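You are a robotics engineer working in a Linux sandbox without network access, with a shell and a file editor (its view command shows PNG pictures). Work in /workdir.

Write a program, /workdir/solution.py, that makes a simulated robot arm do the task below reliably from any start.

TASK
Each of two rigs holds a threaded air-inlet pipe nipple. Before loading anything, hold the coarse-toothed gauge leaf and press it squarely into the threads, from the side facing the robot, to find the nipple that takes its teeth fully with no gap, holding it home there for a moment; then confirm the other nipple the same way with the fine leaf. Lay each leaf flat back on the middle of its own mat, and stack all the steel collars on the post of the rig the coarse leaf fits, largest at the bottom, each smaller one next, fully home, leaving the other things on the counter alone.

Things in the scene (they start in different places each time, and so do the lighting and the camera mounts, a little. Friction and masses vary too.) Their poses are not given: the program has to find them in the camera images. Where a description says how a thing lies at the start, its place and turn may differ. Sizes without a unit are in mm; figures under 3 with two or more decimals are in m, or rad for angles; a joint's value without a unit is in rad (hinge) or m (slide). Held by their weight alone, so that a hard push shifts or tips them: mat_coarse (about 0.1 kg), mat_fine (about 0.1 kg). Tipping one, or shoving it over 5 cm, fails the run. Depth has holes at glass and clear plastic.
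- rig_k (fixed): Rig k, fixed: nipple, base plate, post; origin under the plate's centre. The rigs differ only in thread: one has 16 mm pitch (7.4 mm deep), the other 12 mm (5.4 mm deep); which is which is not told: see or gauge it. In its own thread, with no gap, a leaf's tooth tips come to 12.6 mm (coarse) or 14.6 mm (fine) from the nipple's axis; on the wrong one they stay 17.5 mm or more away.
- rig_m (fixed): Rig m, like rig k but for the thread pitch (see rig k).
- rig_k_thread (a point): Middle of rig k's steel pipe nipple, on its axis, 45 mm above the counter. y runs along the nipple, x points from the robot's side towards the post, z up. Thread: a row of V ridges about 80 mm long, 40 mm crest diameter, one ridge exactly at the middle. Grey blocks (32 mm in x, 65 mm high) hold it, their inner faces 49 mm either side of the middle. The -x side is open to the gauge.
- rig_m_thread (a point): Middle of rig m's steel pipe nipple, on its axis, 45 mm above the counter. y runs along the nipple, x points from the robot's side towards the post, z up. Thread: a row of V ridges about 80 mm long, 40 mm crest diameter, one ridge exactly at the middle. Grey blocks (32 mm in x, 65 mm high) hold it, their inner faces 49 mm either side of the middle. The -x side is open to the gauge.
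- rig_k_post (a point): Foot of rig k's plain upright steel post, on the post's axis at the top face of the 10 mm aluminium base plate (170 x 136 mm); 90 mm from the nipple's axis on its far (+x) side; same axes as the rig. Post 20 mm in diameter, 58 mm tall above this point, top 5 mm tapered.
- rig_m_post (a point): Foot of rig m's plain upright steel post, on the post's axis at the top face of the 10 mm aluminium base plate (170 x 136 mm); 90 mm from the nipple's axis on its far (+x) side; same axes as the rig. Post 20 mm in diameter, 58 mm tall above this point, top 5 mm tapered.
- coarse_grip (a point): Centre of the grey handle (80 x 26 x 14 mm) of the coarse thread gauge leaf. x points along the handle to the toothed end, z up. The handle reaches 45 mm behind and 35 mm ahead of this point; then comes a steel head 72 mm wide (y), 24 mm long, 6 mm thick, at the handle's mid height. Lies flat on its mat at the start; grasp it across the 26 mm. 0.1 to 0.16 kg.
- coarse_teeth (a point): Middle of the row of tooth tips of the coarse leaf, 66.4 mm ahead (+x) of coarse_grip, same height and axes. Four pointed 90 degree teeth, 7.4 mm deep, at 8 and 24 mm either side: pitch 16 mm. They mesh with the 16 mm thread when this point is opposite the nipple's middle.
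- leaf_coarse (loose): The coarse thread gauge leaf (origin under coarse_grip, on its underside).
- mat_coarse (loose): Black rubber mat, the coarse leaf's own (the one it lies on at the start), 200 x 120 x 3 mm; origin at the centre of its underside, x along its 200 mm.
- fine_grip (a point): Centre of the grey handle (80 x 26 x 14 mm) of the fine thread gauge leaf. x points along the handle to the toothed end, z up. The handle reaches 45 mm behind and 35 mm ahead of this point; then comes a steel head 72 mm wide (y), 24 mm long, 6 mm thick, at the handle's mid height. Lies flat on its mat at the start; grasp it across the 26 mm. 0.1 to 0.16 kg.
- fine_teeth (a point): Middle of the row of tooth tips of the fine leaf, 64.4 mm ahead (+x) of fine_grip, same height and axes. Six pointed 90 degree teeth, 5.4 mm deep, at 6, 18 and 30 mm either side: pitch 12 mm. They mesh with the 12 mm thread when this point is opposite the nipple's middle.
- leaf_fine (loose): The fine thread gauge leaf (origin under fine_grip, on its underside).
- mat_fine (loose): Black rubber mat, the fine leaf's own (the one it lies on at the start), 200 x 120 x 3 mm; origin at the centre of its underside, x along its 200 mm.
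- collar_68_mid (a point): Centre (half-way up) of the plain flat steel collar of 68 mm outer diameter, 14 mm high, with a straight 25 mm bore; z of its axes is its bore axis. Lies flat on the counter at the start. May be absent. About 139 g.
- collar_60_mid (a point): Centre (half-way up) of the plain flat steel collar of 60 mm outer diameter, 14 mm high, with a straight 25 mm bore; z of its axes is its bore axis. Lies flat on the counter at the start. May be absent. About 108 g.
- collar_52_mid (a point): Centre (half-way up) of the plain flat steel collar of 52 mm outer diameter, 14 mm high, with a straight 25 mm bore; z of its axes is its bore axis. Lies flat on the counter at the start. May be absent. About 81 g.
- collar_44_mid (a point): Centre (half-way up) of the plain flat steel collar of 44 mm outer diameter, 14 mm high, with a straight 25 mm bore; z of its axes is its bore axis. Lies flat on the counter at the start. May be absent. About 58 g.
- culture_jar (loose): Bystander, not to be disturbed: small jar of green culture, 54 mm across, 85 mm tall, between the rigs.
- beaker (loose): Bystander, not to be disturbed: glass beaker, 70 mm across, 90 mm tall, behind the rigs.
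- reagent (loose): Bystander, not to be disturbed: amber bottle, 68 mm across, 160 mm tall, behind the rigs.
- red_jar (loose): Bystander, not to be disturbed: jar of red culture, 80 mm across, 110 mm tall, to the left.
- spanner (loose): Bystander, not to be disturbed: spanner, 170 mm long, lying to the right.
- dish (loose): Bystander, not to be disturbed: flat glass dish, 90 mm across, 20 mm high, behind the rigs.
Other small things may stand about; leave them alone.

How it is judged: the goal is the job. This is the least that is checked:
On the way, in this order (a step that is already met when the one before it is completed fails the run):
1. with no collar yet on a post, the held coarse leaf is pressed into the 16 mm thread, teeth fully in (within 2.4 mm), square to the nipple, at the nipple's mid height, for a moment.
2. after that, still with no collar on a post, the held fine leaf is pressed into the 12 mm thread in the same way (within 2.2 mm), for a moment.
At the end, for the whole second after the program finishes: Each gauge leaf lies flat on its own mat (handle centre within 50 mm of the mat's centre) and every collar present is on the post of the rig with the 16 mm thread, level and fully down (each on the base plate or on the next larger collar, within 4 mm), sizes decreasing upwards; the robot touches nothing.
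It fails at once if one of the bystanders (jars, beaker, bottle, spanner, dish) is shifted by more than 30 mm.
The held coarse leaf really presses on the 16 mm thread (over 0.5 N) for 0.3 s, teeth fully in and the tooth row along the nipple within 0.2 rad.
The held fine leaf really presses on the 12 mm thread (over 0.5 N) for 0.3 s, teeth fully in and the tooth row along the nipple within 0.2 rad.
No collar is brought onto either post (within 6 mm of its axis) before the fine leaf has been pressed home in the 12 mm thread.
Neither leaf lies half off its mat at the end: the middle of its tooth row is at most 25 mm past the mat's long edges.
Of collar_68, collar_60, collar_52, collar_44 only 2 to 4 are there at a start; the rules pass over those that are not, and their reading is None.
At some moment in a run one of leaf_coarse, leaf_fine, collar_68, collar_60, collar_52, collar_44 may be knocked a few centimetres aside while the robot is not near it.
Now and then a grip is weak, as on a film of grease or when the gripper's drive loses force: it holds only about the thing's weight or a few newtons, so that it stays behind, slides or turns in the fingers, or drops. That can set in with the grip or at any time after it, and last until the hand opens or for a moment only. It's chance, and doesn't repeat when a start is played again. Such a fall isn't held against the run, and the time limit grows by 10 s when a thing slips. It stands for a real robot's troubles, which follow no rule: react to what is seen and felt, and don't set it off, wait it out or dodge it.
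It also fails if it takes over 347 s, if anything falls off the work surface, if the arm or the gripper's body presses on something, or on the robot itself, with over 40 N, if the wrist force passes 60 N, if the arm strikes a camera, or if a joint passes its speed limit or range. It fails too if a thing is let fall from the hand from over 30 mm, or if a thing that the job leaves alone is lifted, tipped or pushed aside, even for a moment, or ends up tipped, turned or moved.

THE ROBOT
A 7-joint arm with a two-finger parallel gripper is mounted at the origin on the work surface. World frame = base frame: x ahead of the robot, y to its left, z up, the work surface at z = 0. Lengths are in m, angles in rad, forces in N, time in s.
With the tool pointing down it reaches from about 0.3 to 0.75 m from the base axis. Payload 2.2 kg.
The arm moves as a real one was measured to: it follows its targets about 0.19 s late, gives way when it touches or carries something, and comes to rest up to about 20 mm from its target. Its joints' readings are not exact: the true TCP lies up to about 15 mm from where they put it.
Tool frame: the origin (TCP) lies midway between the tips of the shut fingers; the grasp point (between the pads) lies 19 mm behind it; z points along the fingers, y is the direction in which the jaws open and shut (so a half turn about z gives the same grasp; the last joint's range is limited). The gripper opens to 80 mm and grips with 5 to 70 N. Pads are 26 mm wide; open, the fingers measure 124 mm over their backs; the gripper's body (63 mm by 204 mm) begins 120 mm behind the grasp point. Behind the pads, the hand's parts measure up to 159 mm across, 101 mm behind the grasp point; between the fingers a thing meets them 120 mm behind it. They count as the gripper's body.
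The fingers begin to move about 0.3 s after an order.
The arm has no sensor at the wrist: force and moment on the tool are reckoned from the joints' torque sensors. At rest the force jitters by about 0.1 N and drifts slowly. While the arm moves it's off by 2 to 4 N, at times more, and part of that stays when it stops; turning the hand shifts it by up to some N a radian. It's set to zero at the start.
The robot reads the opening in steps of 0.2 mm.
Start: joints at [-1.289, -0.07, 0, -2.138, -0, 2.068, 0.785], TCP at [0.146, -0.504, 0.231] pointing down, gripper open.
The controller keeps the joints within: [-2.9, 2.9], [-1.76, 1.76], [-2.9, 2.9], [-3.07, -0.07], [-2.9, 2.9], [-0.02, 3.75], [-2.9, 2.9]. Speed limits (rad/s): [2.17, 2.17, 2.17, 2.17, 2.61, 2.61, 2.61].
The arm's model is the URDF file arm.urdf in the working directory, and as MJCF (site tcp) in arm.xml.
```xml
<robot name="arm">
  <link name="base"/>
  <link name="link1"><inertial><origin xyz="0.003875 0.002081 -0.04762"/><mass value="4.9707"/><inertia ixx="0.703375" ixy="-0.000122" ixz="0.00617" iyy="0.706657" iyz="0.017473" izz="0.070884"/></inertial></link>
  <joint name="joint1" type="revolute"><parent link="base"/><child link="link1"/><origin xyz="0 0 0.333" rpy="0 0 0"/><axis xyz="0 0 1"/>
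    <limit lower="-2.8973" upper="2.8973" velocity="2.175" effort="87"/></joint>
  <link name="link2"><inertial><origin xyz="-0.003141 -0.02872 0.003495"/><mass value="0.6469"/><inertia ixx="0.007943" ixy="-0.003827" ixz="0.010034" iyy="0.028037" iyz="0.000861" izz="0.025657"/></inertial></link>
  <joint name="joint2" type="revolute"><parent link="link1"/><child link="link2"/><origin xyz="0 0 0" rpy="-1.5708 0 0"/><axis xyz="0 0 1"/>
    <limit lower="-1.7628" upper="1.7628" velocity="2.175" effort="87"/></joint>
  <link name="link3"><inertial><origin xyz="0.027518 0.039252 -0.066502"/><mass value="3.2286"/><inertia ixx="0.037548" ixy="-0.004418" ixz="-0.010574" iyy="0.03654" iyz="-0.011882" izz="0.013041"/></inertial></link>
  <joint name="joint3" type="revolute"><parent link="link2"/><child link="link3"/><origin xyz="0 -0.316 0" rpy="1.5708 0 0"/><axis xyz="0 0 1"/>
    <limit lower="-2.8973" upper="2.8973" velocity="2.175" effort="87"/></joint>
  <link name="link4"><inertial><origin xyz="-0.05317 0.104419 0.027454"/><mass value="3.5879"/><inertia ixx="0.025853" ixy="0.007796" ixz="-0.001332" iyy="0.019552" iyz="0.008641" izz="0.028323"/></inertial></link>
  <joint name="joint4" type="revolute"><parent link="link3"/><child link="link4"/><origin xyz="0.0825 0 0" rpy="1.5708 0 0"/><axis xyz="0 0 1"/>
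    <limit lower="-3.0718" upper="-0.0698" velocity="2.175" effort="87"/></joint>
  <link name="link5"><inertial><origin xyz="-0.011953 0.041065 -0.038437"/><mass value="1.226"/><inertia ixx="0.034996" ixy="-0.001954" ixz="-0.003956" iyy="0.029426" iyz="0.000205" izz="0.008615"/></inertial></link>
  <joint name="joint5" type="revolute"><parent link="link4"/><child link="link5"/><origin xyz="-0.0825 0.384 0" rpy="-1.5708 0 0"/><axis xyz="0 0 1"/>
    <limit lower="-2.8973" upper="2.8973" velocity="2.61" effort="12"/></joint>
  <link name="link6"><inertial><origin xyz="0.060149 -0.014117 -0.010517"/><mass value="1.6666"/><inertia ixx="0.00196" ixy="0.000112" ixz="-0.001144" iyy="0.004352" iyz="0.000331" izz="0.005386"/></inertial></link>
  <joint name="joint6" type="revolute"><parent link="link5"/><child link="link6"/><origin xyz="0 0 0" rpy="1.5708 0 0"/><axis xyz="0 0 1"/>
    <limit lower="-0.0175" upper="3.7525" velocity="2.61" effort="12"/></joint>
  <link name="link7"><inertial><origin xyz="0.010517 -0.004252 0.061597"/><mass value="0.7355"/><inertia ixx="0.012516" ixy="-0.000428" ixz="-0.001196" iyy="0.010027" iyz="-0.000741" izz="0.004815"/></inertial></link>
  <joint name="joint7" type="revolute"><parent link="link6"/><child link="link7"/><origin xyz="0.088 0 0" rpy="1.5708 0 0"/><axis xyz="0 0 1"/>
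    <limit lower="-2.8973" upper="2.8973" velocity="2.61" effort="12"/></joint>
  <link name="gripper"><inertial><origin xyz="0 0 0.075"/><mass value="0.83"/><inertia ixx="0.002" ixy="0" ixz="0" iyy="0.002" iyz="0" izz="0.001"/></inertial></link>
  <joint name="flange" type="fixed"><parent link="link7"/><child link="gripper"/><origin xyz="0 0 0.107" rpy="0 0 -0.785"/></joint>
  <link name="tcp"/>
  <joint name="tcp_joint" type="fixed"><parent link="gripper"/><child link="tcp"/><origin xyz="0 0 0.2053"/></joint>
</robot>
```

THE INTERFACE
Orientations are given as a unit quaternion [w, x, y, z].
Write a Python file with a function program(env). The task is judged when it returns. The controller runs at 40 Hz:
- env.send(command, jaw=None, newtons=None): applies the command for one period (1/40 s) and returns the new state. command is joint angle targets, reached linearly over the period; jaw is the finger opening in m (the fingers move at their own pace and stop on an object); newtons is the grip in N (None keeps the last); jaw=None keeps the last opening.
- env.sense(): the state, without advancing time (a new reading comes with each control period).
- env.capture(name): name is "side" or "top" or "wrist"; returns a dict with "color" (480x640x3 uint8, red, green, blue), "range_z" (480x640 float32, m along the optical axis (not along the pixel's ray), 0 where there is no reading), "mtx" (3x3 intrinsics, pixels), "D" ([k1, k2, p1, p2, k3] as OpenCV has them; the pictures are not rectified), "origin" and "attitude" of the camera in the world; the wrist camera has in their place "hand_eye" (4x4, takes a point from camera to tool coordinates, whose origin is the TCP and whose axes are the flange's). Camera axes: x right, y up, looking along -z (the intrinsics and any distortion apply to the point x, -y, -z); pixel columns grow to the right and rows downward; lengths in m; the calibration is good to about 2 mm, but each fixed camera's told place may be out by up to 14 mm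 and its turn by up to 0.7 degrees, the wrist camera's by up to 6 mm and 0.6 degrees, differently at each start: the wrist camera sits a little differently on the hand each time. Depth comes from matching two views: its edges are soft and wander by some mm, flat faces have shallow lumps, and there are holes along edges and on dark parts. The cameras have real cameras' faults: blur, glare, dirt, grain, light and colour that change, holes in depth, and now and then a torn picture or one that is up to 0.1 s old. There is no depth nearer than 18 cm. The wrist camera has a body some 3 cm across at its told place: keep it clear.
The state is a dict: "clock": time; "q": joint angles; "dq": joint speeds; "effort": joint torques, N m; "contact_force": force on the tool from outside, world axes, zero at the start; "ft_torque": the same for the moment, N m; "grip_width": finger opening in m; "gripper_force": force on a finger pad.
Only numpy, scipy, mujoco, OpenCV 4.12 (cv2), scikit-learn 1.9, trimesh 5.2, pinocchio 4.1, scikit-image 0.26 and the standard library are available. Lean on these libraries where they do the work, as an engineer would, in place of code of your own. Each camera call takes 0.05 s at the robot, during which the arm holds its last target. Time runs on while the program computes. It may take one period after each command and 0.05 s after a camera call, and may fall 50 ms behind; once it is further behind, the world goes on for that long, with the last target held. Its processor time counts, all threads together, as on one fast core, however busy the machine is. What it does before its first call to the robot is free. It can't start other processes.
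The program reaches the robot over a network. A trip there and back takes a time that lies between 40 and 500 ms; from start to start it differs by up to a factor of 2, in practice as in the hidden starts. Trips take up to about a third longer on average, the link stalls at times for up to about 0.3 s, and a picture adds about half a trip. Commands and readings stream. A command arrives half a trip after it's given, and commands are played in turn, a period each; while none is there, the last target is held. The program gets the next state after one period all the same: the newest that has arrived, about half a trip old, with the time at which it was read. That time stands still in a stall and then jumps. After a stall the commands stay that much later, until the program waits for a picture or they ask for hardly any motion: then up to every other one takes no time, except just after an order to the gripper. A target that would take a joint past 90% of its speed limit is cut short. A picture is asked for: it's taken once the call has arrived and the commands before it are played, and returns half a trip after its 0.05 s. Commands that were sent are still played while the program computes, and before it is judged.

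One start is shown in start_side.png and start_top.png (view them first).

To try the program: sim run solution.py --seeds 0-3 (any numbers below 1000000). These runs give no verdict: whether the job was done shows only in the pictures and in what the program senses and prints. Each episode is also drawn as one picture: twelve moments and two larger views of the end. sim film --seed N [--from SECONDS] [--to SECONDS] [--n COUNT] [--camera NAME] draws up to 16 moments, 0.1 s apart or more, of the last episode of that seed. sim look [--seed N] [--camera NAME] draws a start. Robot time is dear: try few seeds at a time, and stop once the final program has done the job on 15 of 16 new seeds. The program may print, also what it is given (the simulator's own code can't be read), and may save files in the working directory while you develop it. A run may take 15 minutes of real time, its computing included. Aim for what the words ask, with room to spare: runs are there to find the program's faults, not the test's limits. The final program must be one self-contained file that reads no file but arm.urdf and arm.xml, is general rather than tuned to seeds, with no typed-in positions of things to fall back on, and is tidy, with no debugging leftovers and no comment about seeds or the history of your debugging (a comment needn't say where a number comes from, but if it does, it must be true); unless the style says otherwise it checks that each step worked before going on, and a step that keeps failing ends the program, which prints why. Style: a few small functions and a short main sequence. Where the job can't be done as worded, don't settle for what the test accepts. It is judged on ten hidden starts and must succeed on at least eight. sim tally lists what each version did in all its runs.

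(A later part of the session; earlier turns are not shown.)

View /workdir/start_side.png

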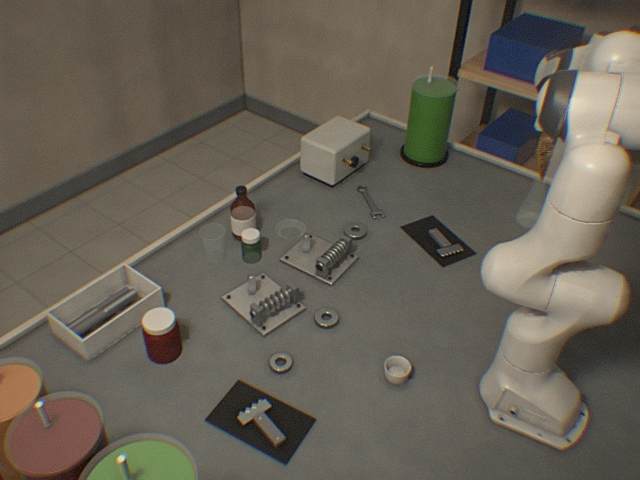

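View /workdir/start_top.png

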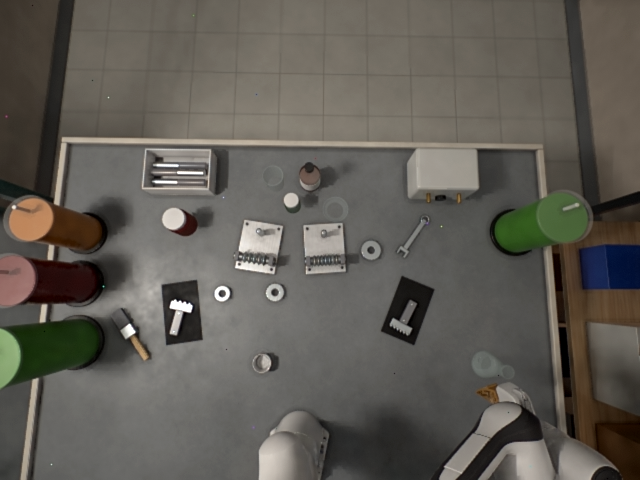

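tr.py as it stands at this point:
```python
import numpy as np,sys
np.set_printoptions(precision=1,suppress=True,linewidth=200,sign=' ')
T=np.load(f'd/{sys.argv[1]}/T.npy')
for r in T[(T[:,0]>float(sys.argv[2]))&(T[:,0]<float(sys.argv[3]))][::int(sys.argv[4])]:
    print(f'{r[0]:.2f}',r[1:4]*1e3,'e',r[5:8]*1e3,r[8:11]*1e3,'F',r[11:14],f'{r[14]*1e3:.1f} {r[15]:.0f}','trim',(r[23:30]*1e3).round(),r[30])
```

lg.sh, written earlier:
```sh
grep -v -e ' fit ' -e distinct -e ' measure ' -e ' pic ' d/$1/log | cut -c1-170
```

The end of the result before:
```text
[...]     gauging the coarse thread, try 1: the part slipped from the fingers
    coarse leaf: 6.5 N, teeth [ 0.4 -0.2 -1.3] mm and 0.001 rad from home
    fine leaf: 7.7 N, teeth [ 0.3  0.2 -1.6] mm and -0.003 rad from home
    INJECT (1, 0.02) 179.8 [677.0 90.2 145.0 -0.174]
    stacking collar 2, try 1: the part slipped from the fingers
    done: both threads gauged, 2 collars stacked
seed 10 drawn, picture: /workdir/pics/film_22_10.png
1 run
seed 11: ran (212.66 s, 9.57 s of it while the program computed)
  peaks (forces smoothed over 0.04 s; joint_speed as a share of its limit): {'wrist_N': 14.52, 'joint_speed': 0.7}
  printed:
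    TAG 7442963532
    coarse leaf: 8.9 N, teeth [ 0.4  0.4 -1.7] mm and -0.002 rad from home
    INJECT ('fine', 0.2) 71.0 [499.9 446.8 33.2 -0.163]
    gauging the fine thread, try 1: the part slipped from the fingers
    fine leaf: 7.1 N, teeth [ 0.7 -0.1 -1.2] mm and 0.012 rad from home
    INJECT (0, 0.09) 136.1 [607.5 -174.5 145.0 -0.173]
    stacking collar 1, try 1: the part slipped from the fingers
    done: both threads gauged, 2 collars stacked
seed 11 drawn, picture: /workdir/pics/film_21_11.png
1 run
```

```bash
cd /workdir; bash lg.sh 7442903701 | sed -n 19,34p; for t in 7442903701 7442992204 7442963532; do echo; grep -A45 'slipped' d/$t/log | grep -e slipped -e ' collars' -e ' pair' -e distinct -e measure| cut -c1-220; done
```

View /workdir/pics/film_22_10.png

```text
  56.4 push True dt=1.0 [400.8 -289.4 6.4 -0.027] [ 1.3 -0.2  3.6] [ 0.8 -0.3  1.3] F [-4.6  2.   3.9] 0.024 40.400
  57.5 set_jaw 0.035 dt=0.9 [401.7 -288.7 6.1 -0.025] [ 0.3 -0.9 -0.7] [ 0.4  7.2 -0.6] F [-2.   1.   2.3] 0.035 0.900
  59.5 lay_on_mat None dt=7.4
  62.5 choose_grasp [8.0 0.0 4.5 0.000] dt=0.0
  66.2 settle None dt=0.8 [420.0 396.5 27.6 0.509] [-1.6  0.5 -0.1] [-0.6  0.6  3.8] F [-2.8  3.1 -0.8] 0.044 0.000
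  67.8 settle None dt=0.8 [417.0 397.2 6.1 0.514] [ 1.3 -0.2  1.4] [ 0.5 -1.1 -1. ] F [-3.4  2.2  0.3] 0.044 0.800
  68.8 set_jaw 0.024 dt=1.0 [421.4 399.2 9.1 0.511] [-3.  -2.2 -1.6] [-4.7  4.5  1.7] F [-2.8  1.6 -2. ] 0.024 40.000
  69.9 in_hand [-11.7 -0.2 -6.3 0.001] dt=0.0
  69.9 pick_up [-11.7 -0.2 -6.3 0.001] dt=10.4
  73.8 in_hand [-11.6 -0.1 -9.6 0.001] dt=0.0
  78.4 settle FAIL the hand does not reach its goal [512.1 -113.6 42.6 0.039]
  78.8 press_home FAIL the hand does not reach its goal [512.4 -113.6 45.1 0.039]
  83.4 push True dt=1.0 [418.0 396.1 11.5 0.513] [ 0.4  0.9 -0.5] [0.3 3.8 0.1] F [-6.  -2.8  4.2] 0.020 40.000
  84.5 set_jaw 0.032 dt=0.9 [418.5 394.7 9.4 0.511] [-0.2  2.4  1.1] [2.8 4.  2.5] F [-3.8  2.5 -1.4] 0.032 0.000
  86.6 empty_hand None dt=7.8
  97.0 collars {0.068:[398.8 -156.3 -0.1 -0.000] 0.044:[380.4 202.3 -0.6 0.000]} dt=0.0

 154.4 thread_onto_post FAIL the part slipped from the fingers [643.0 89.8 92.6 -0.025]
 167.4 distinct ((0.905 [644.1 199.3 0.0 0.000]) (0.895 [379.4 201.8 0.0 0.000]))
 167.4 collars {0.068:[644.5 197.3 -0.1 -0.000] 0.044:[380.3 202.5 -0.4 -0.000]} dt=0.0
 167.4 distinct ((0.901 [403.4 381.8 0.0 0.350]) (0.872 [389.3 -291.9 0.0 0.000]))
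 167.4 pair ([405.5 382.4 3.0 0.369] [387.3 -290.2 3.0 -0.043]) dt=0.0
 171.7 distinct ((0.860 [646.6 203.3 0.0 0.000]))
 171.7 measure ([647.9 201.2 -0.0 0.000] [-0. -0.]) dt=0.0
 174.4 measure ([649.3 200.7 -0.1 0.000] [0. 0.]) dt=0.0
 179.6 measure ([654.1 204.5 21.3 0.005] [0. 0.]) dt=0.0

  51.5 settle FAIL the part slipped from the fingers [513.5 138.6 44.7 -0.172]
  51.9 press_home FAIL the part slipped from the fingers [513.9 137.4 43.5 -0.168]
  63.9 distinct ((0.868 [444.8 -150.6 0.0 0.000]) (0.865 [470.8 -38.1 0.0 0.000]))
  63.9 collars {0.044:[445.4 -149.4 -0.7 0.000] 0.068:[473.1 -36.1 -0.3 -0.000]} dt=0.0
  63.9 distinct ((0.845 [545.4 278.9 0.0 3.325]) (0.767 [505.4 134.9 0.0 6.125]))
  63.9 pair ([544.0 276.2 3.0 3.274] [502.1 134.7 3.0 6.096]) dt=0.0
  67.6 distinct ((0.783 [505.9 137.8 0.0 6.125]) (0.570 [597.9 109.8 0.0 4.725]))
  67.6 measure ([504.3 138.9 5.4 6.096] [0.1 0. ]) dt=0.0
  70.1 measure ([505.1 139.6 5.4 6.103] [0.1 0. ]) dt=0.0
  76.4 measure ([502.5 138.1 29.1 -0.170] [ 0.1 -0. ]) dt=0.0
 180.7 thread_onto_post FAIL the part slipped from the fingers [685.2 103.0 102.4 -0.171]
 191.9 distinct ((0.818 [654.7 287.0 0.0 0.000]))
 191.9 collars {0.044:[653.8 288.8 -0.8 0.000]} dt=0.0
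 191.9 distinct ((0.901 [409.1 -370.2 0.0 5.950]) (0.873 [482.4 303.3 0.0 0.175]))
 191.9 pair ([409.2 -370.0 3.0 5.985] [480.0 301.9 3.0 0.125]) dt=0.0
 196.1 distinct ((0.891 [653.8 286.6 0.0 0.000]))
 196.1 measure ([653.9 287.3 -0.2 0.000] [0. 0.]) dt=0.0
 198.5 measure ([654.9 288.3 -0.1 0.000] [ 0. -0.]) dt=0.0
 204.6 measure ([657.5 289.0 25.6 0.001] [0. 0.]) dt=0.0
 207.2 measure ([681.5 104.7 80.8 -0.175] [-0.  0.]) dt=0.0

  71.9 press_home FAIL the part slipped from the fingers [507.8 447.4 148.4 -0.168]
  83.8 distinct ((0.866 [487.6 -174.8 0.0 0.000]) (0.842 [487.3 228.1 0.0 0.000]))
  83.8 collars {0.068:[489.5 -176.3 -0.1 0.000] 0.044:[489.3 228.4 -0.5 0.000]} dt=0.0
  83.8 distinct ((0.905 [395.2 -315.2 0.0 5.950]) (0.873 [495.5 440.9 0.0 5.950]))
  83.8 pair ([495.7 439.7 3.0 6.005] [394.0 -314.9 3.0 5.985]) dt=0.0
  88.4 distinct ((0.855 [495.3 439.4 0.0 5.950]) (0.539 [543.3 431.4 0.0 1.225]) (0.533 [527.3 503.4 0.0 0.000]) (0.525 [447.3 503.4 0.0 3.150]) (0.507 [403.3 455.4 0.0 4.725]))
  88.4 measure ([494.6 440.1 3.0 6.020] [0. 0.]) dt=0.0
  91.3 measure ([495.8 441.6 3.0 6.022] [ 0. -0.]) dt=0.0
  97.8 measure ([500.3 440.2 24.6 -0.268] [ 0. -0.]) dt=0.0
 137.0 thread_onto_post FAIL the part slipped from the fingers [687.6 -177.4 126.1 -0.063]
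 149.6 distinct ((0.856 [486.4 228.8 0.0 0.000]) (0.731 [658.4 -131.2 0.0 0.000]))
 149.6 collars {0.044:[486.3 226.4 -1.0 0.000] 0.068:[658.0 -130.5 9.8 0.000]} dt=0.0
 149.6 distinct ((0.920 [483.5 451.3 0.0 0.000]) (0.881 [395.8 -314.3 0.0 5.950]))
 149.6 pair ([393.5 -315.0 3.0 5.995] [482.3 452.6 3.0 -0.024]) dt=0.0
 153.6 distinct ((0.865 [659.0 -129.5 0.0 0.000]))
 153.6 measure ([659.2 -129.3 10.0 -0.000] [-0. -0.]) dt=0.0
 155.8 measure ([661.5 -128.9 9.9 0.000] [ 0. -0.]) dt=0.0
 160.5 measure ([661.9 -128.7 28.9 -0.002] [-0. -0.]) dt=0.0
```

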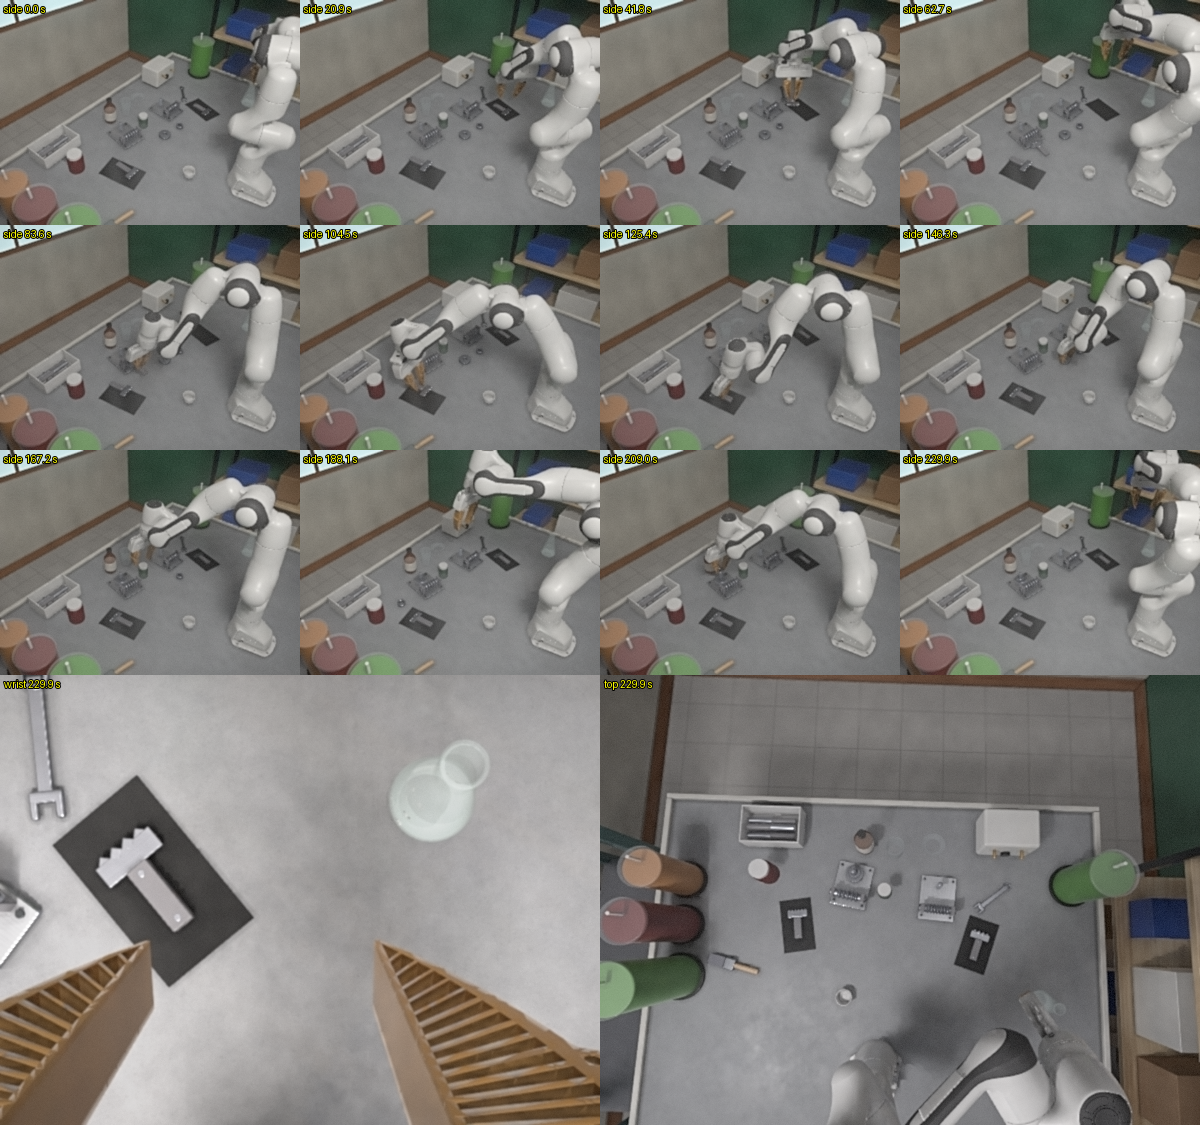

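```bash
cd /workdir; python tr.py 7442903701 66 70 5 | cut -c1-150; python tr.py 7442903701 72.5 78.6 5 | cut -c1-150
```

```text
66.02 [ 418.4  397.    27.5] e [-1.1  0.9  0.4] [ 0.6 -0.4  3.6] F [-3.3  2.  -1. ] 43.9 0 trim [-4.  0. -0.  8. -9.  6.  9.] 3.0
66.14 [ 418.4  397.    27.5] e [-1.5  0.6  0. ] [-0.3  0.3  3.8] F [-2.9  3.8 -0.6] 43.9 0 trim [-4.  0.  0.  9. -9.  6.  9.] 3.0
66.27 [ 418.4  397.    27. ] e [-1.6  0.5 -0.1] [-0.8  0.7  3.7] F [-2.9  3.4 -0.4] 43.9 0 trim [-4. -0.  1.  8. -9.  6.  8.] 3.0
66.39 [ 418.4  397.    24.2] e [-1.7  0.4 -0.2] [-1.1  0.9  3.7] F [-2.5  3.1 -0.1] 43.9 0 trim [-3. -1.  1.  7. -9.  6.  8.] 3.0
66.52 [ 418.4  397.    19.9] e [-1.8  0.2 -0.3] [-1.6  1.2  3.6] F [-2.4  1.9 -0.1] 43.9 0 trim [-3. -1.  2.  6. -9.  6.  7.] 3.0
66.64 [ 418.4  397.    15.1] e [-1.7  0.1 -2. ] [-1.6  1.4  2.5] F [-1.6  0.9 -1.3] 43.9 0 trim [-3. -2.  2.  6. -9.  5.  7.] 3.0
66.77 [ 418.4  397.    10.8] e [-1.1  0.  -4.2] [ 0.3  2.6 -3.3] F [-2.1  0.9 -1. ] 43.9 0 trim [-2. -1.  2.  6. -9.  6.  8.] 3.0
66.89 [ 418.4  397.     8. ] e [-0.1 -0.2 -5.3] [ 1.3  2.8 -5.2] F [-2.6  1.  -0.8] 43.9 0 trim [-3.  0.  3.  6. -8.  6.  7.] 3.0
67.02 [ 418.4  397.     7.5] e [ 1.2 -0.3 -4.8] [ 2.2  2.2 -6.4] F [-4.4  4.7 -0.7] 43.9 0 trim [-4.  2.  3.  6. -7.  7.  7.] 3.0
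67.15 [ 418.4  397.     7.5] e [ 2.  -0.1 -2.8] [ 2.7  1.  -6.6] F [-2.6  2.6 -0.9] 43.9 0 trim [-4.  3.  3.  6. -6.  9.  8.] 3.0
67.27 [ 418.4  397.     7.5] e [ 2.1  0.  -0.3] [ 2.6 -0.3 -6. ] F [-2.4  1.2  1. ] 43.9 0 trim [-4.  4.  2.  7. -6. 10.  9.] 3.0
67.40 [ 418.4  397.     7.5] e [ 1.7 -0.1  1.6] [ 1.7 -1.  -4.7] F [-2.9  1.9  1.6] 43.9 1 trim [-5.  4.  2.  8. -5. 10. 10.] 3.0
67.53 [ 418.4  397.     7.5] e [ 1.6 -0.2  1.6] [ 1.2 -1.1 -3.2] F [-3.1  1.1  0.6] 43.9 1 trim [-6.  4.  2.  8. -4.  9.  9.] 3.0
67.63 [ 418.4  397.     7.5] e [ 1.5 -0.2  1.6] [ 0.9 -1.2 -1.9] F [-3.1  1.6  0.4] 43.9 1 trim [-7.  3.  3.  8. -4.  9.  8.] 3.0
67.77 [ 418.4  397.     7.5] e [ 1.4 -0.2  1.5] [ 0.6 -1.2 -1.1] F [-3.6  2.7  0.1] 43.9 1 trim [-7.  2.  3.  9. -3.  8.  7.] 3.0
67.88 [ 418.4  397.     7.5] e [ 1.1 -0.4  1.2] [ 0.2 -0.7 -0.8] F [-3.4  2.6 -0.7] 43.9 1 trim [-7.  2.  3.  9. -3.  8.  7.] -1.0
68.03 [ 418.4  397.     7.5] e [-0.6 -1.1  0.1] [-1.8  1.4  0.2] F [-3.4  3.5 -1.6] 43.9 0 trim [-7.  2.  3.  9. -3.  8.  7.] -1.0
68.14 [ 418.4  397.     7.5] e [-2.4 -1.9 -1.2] [-3.9  3.6  1.2] F [-2.6  2.5 -2.3] 43.9 0 trim [-7.  2.  3.  9. -3.  8.  7.] -1.0
68.28 [ 418.4  397.     7.5] e [-3.  -2.2 -1.6] [-4.7  4.5  1.6] F [-2.5  2.1 -1.4] 43.9 0 trim [-7.  2.  3.  9. -3.  8.  7.] -1.0
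68.40 [ 418.4  397.     7.5] e [-3.  -2.2 -1.6] [-4.7  4.5  1.6] F [-2.5  1.9 -1.7] 38.5 0 trim [-7.  2.  3.  9. -3.  8.  7.] -1.0
68.53 [ 418.4  397.     7.5] e [-3.  -2.2 -1.6] [-4.7  4.5  1.6] F [-2.3  1.8 -1.6] 26.6 0 trim [-7.  2.  3.  9. -3.  8.  7.] -1.0
68.64 [ 418.4  397.     7.5] e [-3.  -2.2 -1.6] [-4.7  4.5  1.7] F [-2.9  1.6 -2.1] 23.5 40 trim [-7.  2.  3.  9. -3.  8.  7.] -1.0
68.78 [ 418.4  397.     7.5] e [-3.  -2.2 -1.6] [-4.7  4.5  1.7] F [-2.8  1.3 -1.8] 23.5 40 trim [-7.  2.  3.  9. -3.  8.  7.] -1.0
68.89 [ 418.4  397.    13.3] e [-3.  -2.2 -1.6] [-4.7  4.5  1.7] F [-2.7  1.5 -2.2] 23.5 40 trim [-8.  0.  4.  7. -2.  6.  6.] 2.0
69.03 [ 418.4  397.    24.6] e [-3.  -2.2 -1.6] [-4.7  4.5  1.7] F [-2.7  1.6 -2.2] 23.5 40 trim [-9. -2.  5.  4. -2.  4.  5.] 2.0
69.15 [ 418.4  397.    32.2] e [-2.9 -2.3  0.6] [-5.   4.3  1.8] F [-3.3  1.5 -3.5] 23.5 40 trim [-9. -4.  6.  2. -1.  3.  4.] 2.0
69.28 [ 418.4  397.    32.5] e [-3.6 -2.1  8.1] [-7.5  2.7  8.2] F [-3.2  1.3 -5.4] 23.5 40 trim [-9. -4.  6.  2. -0.  2.  3.] -1.0
69.39 [ 418.4  397.    32.5] e [-5.1 -2.  11.2] [-7.2  3.  10.9] F [-3.7  2.1 -2.6] 23.5 40 trim [-9. -4.  6.  2. -0.  2.  3.] -1.0
69.53 [ 418.4  397.    32.5] e [-6.4 -2.6  5.9] [-7.3  6.1 11. ] F [-3.6  1.  -3. ] 23.5 40 trim [-9. -4.  6.  2. -0.  2.  3.] -1.0
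69.64 [ 418.4  397.    32.5] e [-6.6 -2.9  3.5] [-7.4  7.3 11. ] F [-2.3  2.5 -3.7] 23.5 40 trim [-9. -4.  6.  2. -0.  2.  3.] -1.0
72.52 [ 506.7 -114.5  120.5] e [ 5.8 -2.9  3.7] [ 4.5 -1.   2. ] F [-3.   1.8 -3.4] 20.0 40 trim [-1.  6. -2.  7.  3. -2. -1.] 2.0
72.64 [ 506.7 -114.5  102.1] e [ 4.1  2.5  1.4] [ 2.7 -4.8  9.6] F [-0.1  0.8 -3.2] 20.0 40 trim [-0.  7. -3.  8.  6. -2. -4.] 2.0
72.77 [ 506.7 -114.5   83.8] e [ 4.7  2.2 -5.1] [ -2.2 -11.3  10.9] F [-0.9  1.8 -1.1] 20.0 40 trim [ 1.  9. -3.  9.  7. -1. -6.] 2.0
72.89 [ 506.7 -114.5   68.7] e [  3.6   3.4 -11.2] [-3.3 -8.4 12.7] F [-1.3  1.1 -0.9] 20.0 40 trim [ 1.  9. -3.  9.  8.  1. -7.] 2.0
73.01 [ 506.7 -114.5   60.1] e [  4.    3.9 -13.6] [-3.8 -8.1 13.1] F [-2.2  2.  -1.6] 20.0 40 trim [  3.   9.  -2.   8.   9.   4. -10.] 2.0
73.13 [ 506.7 -114.5   59.3] e [  4.5   3.5 -10.7] [-3.9 -9.3 11.9] F [-1.1  2.5 -1.5] 20.0 40 trim [  3.   9.  -2.   8.   9.   5. -11.] -1.0
73.26 [ 506.7 -114.5   59.3] e [ 4.6  3.2 -4.7] [ -2.7 -11.1  10.1] F [-2.9  1.4 -2. ] 20.0 40 trim [  3.   9.  -2.   8.   9.   5. -11.] -1.0
73.39 [ 506.7 -114.5   59.3] e [ 2.9  3.9  2.7] [ 2.6 -6.3  7.9] F [-0.8  3.1  0.7] 20.0 41 trim [  3.   9.  -2.   8.   9.   5. -11.] -1.0
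73.52 [ 506.7 -114.5   59.3] e [ 2.8  3.2  5.8] [ 3.6 -6.6  5.9] F [-1.8  0.6 -0. ] 20.0 41 trim [  3.   9.  -2.   8.   9.   5. -11.] -1.0
73.97 [ 506.8 -114.4   59.1] e [ 2.4  3.   5.6] [ 4.1 -5.4  4.8] F [-2.8  1.3 -1. ] 20.0 41 trim [  3.   9.  -1.   8.  10.   5. -12.] 3.0
74.10 [ 508.3 -114.    55.9] e [ 2.4  3.   5.6] [ 4.1 -5.4  4.8] F [-2.8  1.2 -1. ] 20.0 41 trim [  3.   5.  -0.   9.  12.   1. -14.] 3.0
74.22 [ 510.5 -113.2   50.9] e [ 2.3  2.9  5.6] [ 4.1 -5.3  4.6] F [-2.2  0.6 -0.5] 20.0 41 trim [  3.   1.   1.  10.  15.  -2. -16.] 3.0
74.35 [ 512.  -112.7   47.7] e [ 1.9  1.6  3.5] [ 1.5 -3.   2. ] F [-1.4 -1.  -1.1] 20.0 41 trim [  3.  -1.   2.  10.  18.  -4. -19.] 3.0
74.46 [ 512.1 -112.7   47.6] e [ 1.8  0.1 -0.9] [-4.1 -0.  -4.6] F [-2.5  0.8 -1. ] 20.0 41 trim [  3.  -1.   2.  10.  18.  -4. -18.] 3.0
74.60 [ 512.1 -112.7   47.6] e [ 0.8 -1.3 -2.8] [ -5.9   1.8 -10.5] F [-2.5  0.4 -0.2] 20.0 42 trim [  4.  -0.   1.  11.  15.  -3. -15.] 3.0
74.70 [ 512.1 -112.7   47.6] e [-0.5 -1.6 -3.2] [ -6.3   2.2 -11.7] F [-2.4  1.   1.6] 20.0 42 trim [ 5.  1. -1. 11.  9. -2. -8.] 3.0
74.84 [ 512.1 -112.7   47.6] e [-1.6 -1.3 -3.3] [ -5.2   3.3 -11.9] F [-3.4  1.1  1.6] 20.0 42 trim [ 8.  4. -3. 10.  3.  1.  1.] 3.0
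74.97 [ 512.1 -112.7   47.6] e [-1.8 -1.3 -3.2] [ -4.2   3.3 -11.1] F [-3.3  0.6  2.3] 20.0 42 trim [ 9.  6. -5. 10. -2.  4.  8.] 3.0
75.09 [ 512.1 -112.7   47.6] e [-2.3 -1.1 -3.1] [-2.6  4.4 -8.4] F [-3.2  1.4  0.5] 20.0 42 trim [ 9.  8. -6. 10. -3.  6.  9.] 3.0
75.22 [ 512.1 -112.7   47.6] e [-3.1 -1.  -3. ] [-1.   6.2 -5. ] F [-3.4  1.1  2. ] 20.0 42 trim [ 9. 10. -6.  9. -3.  8.  9.] 3.0
75.35 [ 512.1 -112.7   47.6] e [-3.5 -0.8 -2.8] [-0.3  7.4 -2.9] F [-2.4  1.3  2.6] 20.0 42 trim [ 9. 12. -6.  9. -4.  9. 10.] 3.0
75.47 [ 512.1 -112.7   47.6] e [-3.7 -0.6 -2.6] [ 0.1  8.4 -1.8] F [-3.2  1.6  3. ] 20.0 43 trim [ 9. 13. -7.  9. -5.  9. 11.] 3.0
75.59 [ 512.1 -112.7   47.6] e [-3.9 -0.4 -2.4] [ 0.4  8.9 -1. ] F [-2.6  1.8  3.3] 20.0 43 trim [ 9. 13. -8.  7. -7.  8. 13.] 3.0
75.72 [ 512.1 -112.7   47.6] e [-3.9 -0.4 -2.3] [ 0.5  8.8 -0.4] F [-3.6  1.9  3.9] 20.0 43 trim [ 10.  13.  -9.   6. -10.   6.  14.] 3.0
75.85 [ 512.1 -112.7   47.6] e [-3.8 -0.3 -2.3] [ 0.8  8.7 -0. ] F [-3.2  1.8  3.6] 20.0 43 trim [ 10.  13. -10.   5. -11.   5.  15.] 3.0
75.97 [ 512.1 -112.7   47.6] e [-3.7  0.2 -2.3] [ 1.4  8.4  0.5] F [-3.1  2.5  3.7] 20.0 43 trim [ 10.  13. -11.   3. -13.   3.  16.] 3.0
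76.09 [ 512.1 -112.7   47.6] e [-3.6  0.5 -2.1] [ 1.9  7.9  0.9] F [-2.3  1.2  4.1] 20.0 43 trim [  9.  13. -11.   2. -14.   1.  16.] 3.0
76.22 [ 512.1 -112.7   47.6] e [-3.4  0.8 -2. ] [ 2.2  7.5  1.2] F [-1.8  1.6  3.8] 20.0 43 trim [  9.  12. -11.   1. -14.  -0.  16.] 3.0
76.34 [ 512.1 -112.7   47.6] e [-3.3  0.9 -1.8] [ 2.4  7.2  1.3] F [-1.7  2.4  4.1] 20.0 43 trim [  9.  12. -11.  -1. -14.  -2.  15.] 3.0
76.47 [ 512.1 -112.7   47.6] e [-3.3  1.  -1.7] [ 2.5  7.   1.4] F [-1.2  2.1  4.4] 20.0 43 trim [  9.  11. -11.  -2. -13.  -3.  14.] 3.0
76.58 [ 512.1 -112.7   47.6] e [-3.   1.  -1.6] [ 2.4  6.6  1.4] F [-1.9  1.6  4.8] 20.0 43 trim [  9.  11. -11.  -3. -13.  -5.  14.] 3.0
76.72 [ 512.1 -112.7   47.6] e [-1.   0.5  0.4] [ 0.8  1.1  1.4] F [-0.9  2.7 -1.4] 20.0 40 trim [  9.  12. -11.  -3. -13.  -6.  14.] 3.0
76.85 [ 512.1 -112.7   47.6] e [ 3.8 -0.4  6.5] [ -1.8 -11.4   1.4] F [-1.   1.4 -0.4] 20.0 41 trim [  9.  11. -11.  -3. -13.  -7.  13.] 3.0
76.97 [ 512.1 -112.7   47.6] e [ 5.1 -0.6  8.5] [ -2.6 -15.4   1.7] F [-0.6  1.2  0.9] 20.0 41 trim [  9.  10. -11.  -2. -13.  -6.  13.] 3.0
77.08 [ 512.1 -112.7   47.6] e [ 5.1 -0.6  8.6] [ -2.6 -15.6   1.7] F [-0.4  1.5  1.4] 20.0 41 trim [  8.   8. -10.  -2. -11.  -4.  11.] 3.0
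77.22 [ 512.1 -112.7   47.6] e [ 5.1 -0.6  8.6] [ -2.6 -15.6   1.7] F [-0.9  1.6  1.1] 20.0 41 trim [ 7.  5. -9. -2. -8. -1.  8.] 3.0
77.35 [ 512.1 -112.7   47.6] e [ 5.1 -0.6  8.6] [ -2.6 -15.6   1.7] F [-1.1  2.5  1.3] 20.0 41 trim [ 7.  3. -8. -2. -6.  0.  6.] 3.0
77.46 [ 512.1 -112.7   47.6] e [ 5.1 -0.6  8.6] [ -2.6 -15.6   1.7] F [-1.2  2.5  1.5] 20.0 41 trim [ 7.  0. -7. -1. -5.  2.  4.] 3.0
77.59 [ 512.1 -112.7   47.6] e [ 4.9 -0.5  8.5] [ -2.5 -15.2   1.7] F [-1.5  1.7  1.4] 20.0 40 trim [ 6. -3. -6. -1. -2.  3.  2.] 3.0
77.70 [ 512.1 -112.7   47.6] e [ 4.3 -0.3  8.1] [ -1.9 -13.6   1.8] F [-1.1  0.3 -1. ] 20.0 40 trim [ 6. -4. -6. -1. -3.  4.  2.] 3.0
77.84 [ 512.1 -112.7   47.6] e [ 3.2  0.1  7.4] [ -1. -11.   2.] F [-2.6  2.3 -2.5] 20.0 40 trim [ 6. -5. -6. -1. -3.  4.  1.] 3.0
77.97 [ 512.1 -112.7   47.6] e [ 2.7  0.3  7. ] [-0.4 -9.4  2.1] F [-2.1  1.9 -1.9] 20.0 40 trim [ 6. -7. -5. -1. -3.  4.  1.] 3.0
78.10 [ 512.1 -112.7   47.6] e [ 2.3  0.4  6.8] [-0.1 -8.5  2.2] F [-2.1  2.2 -2.1] 20.0 40 trim [  6. -12.  -5.  -3.  -1.   3.  -1.] 3.0
78.22 [ 512.1 -112.7   47.6] e [ 1.8  0.5  6.4] [ 0.1 -7.6  2.2] F [-3.4  2.7 -3.4] 20.0 40 trim [  5. -15.  -4.  -4.   1.   4.  -3.] 3.0
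78.35 [ 512.1 -112.7   47.6] e [ 0.3  0.8  5.3] [ 0.7 -4.9  2.2] F [-1.4  2.5 -2.9] 20.0 40 trim [  5. -17.  -3.  -4.   1.   3.  -4.] 3.0
78.47 [ 508.2 -113.    47.6] e [-1.1  1.1  3.7] [ 1.4 -1.5  2.2] F [-1.7  2.9 -3. ] 20.0 40 trim [  4. -14.  -3.  -3.   1.   2.  -4.] -1.0
```

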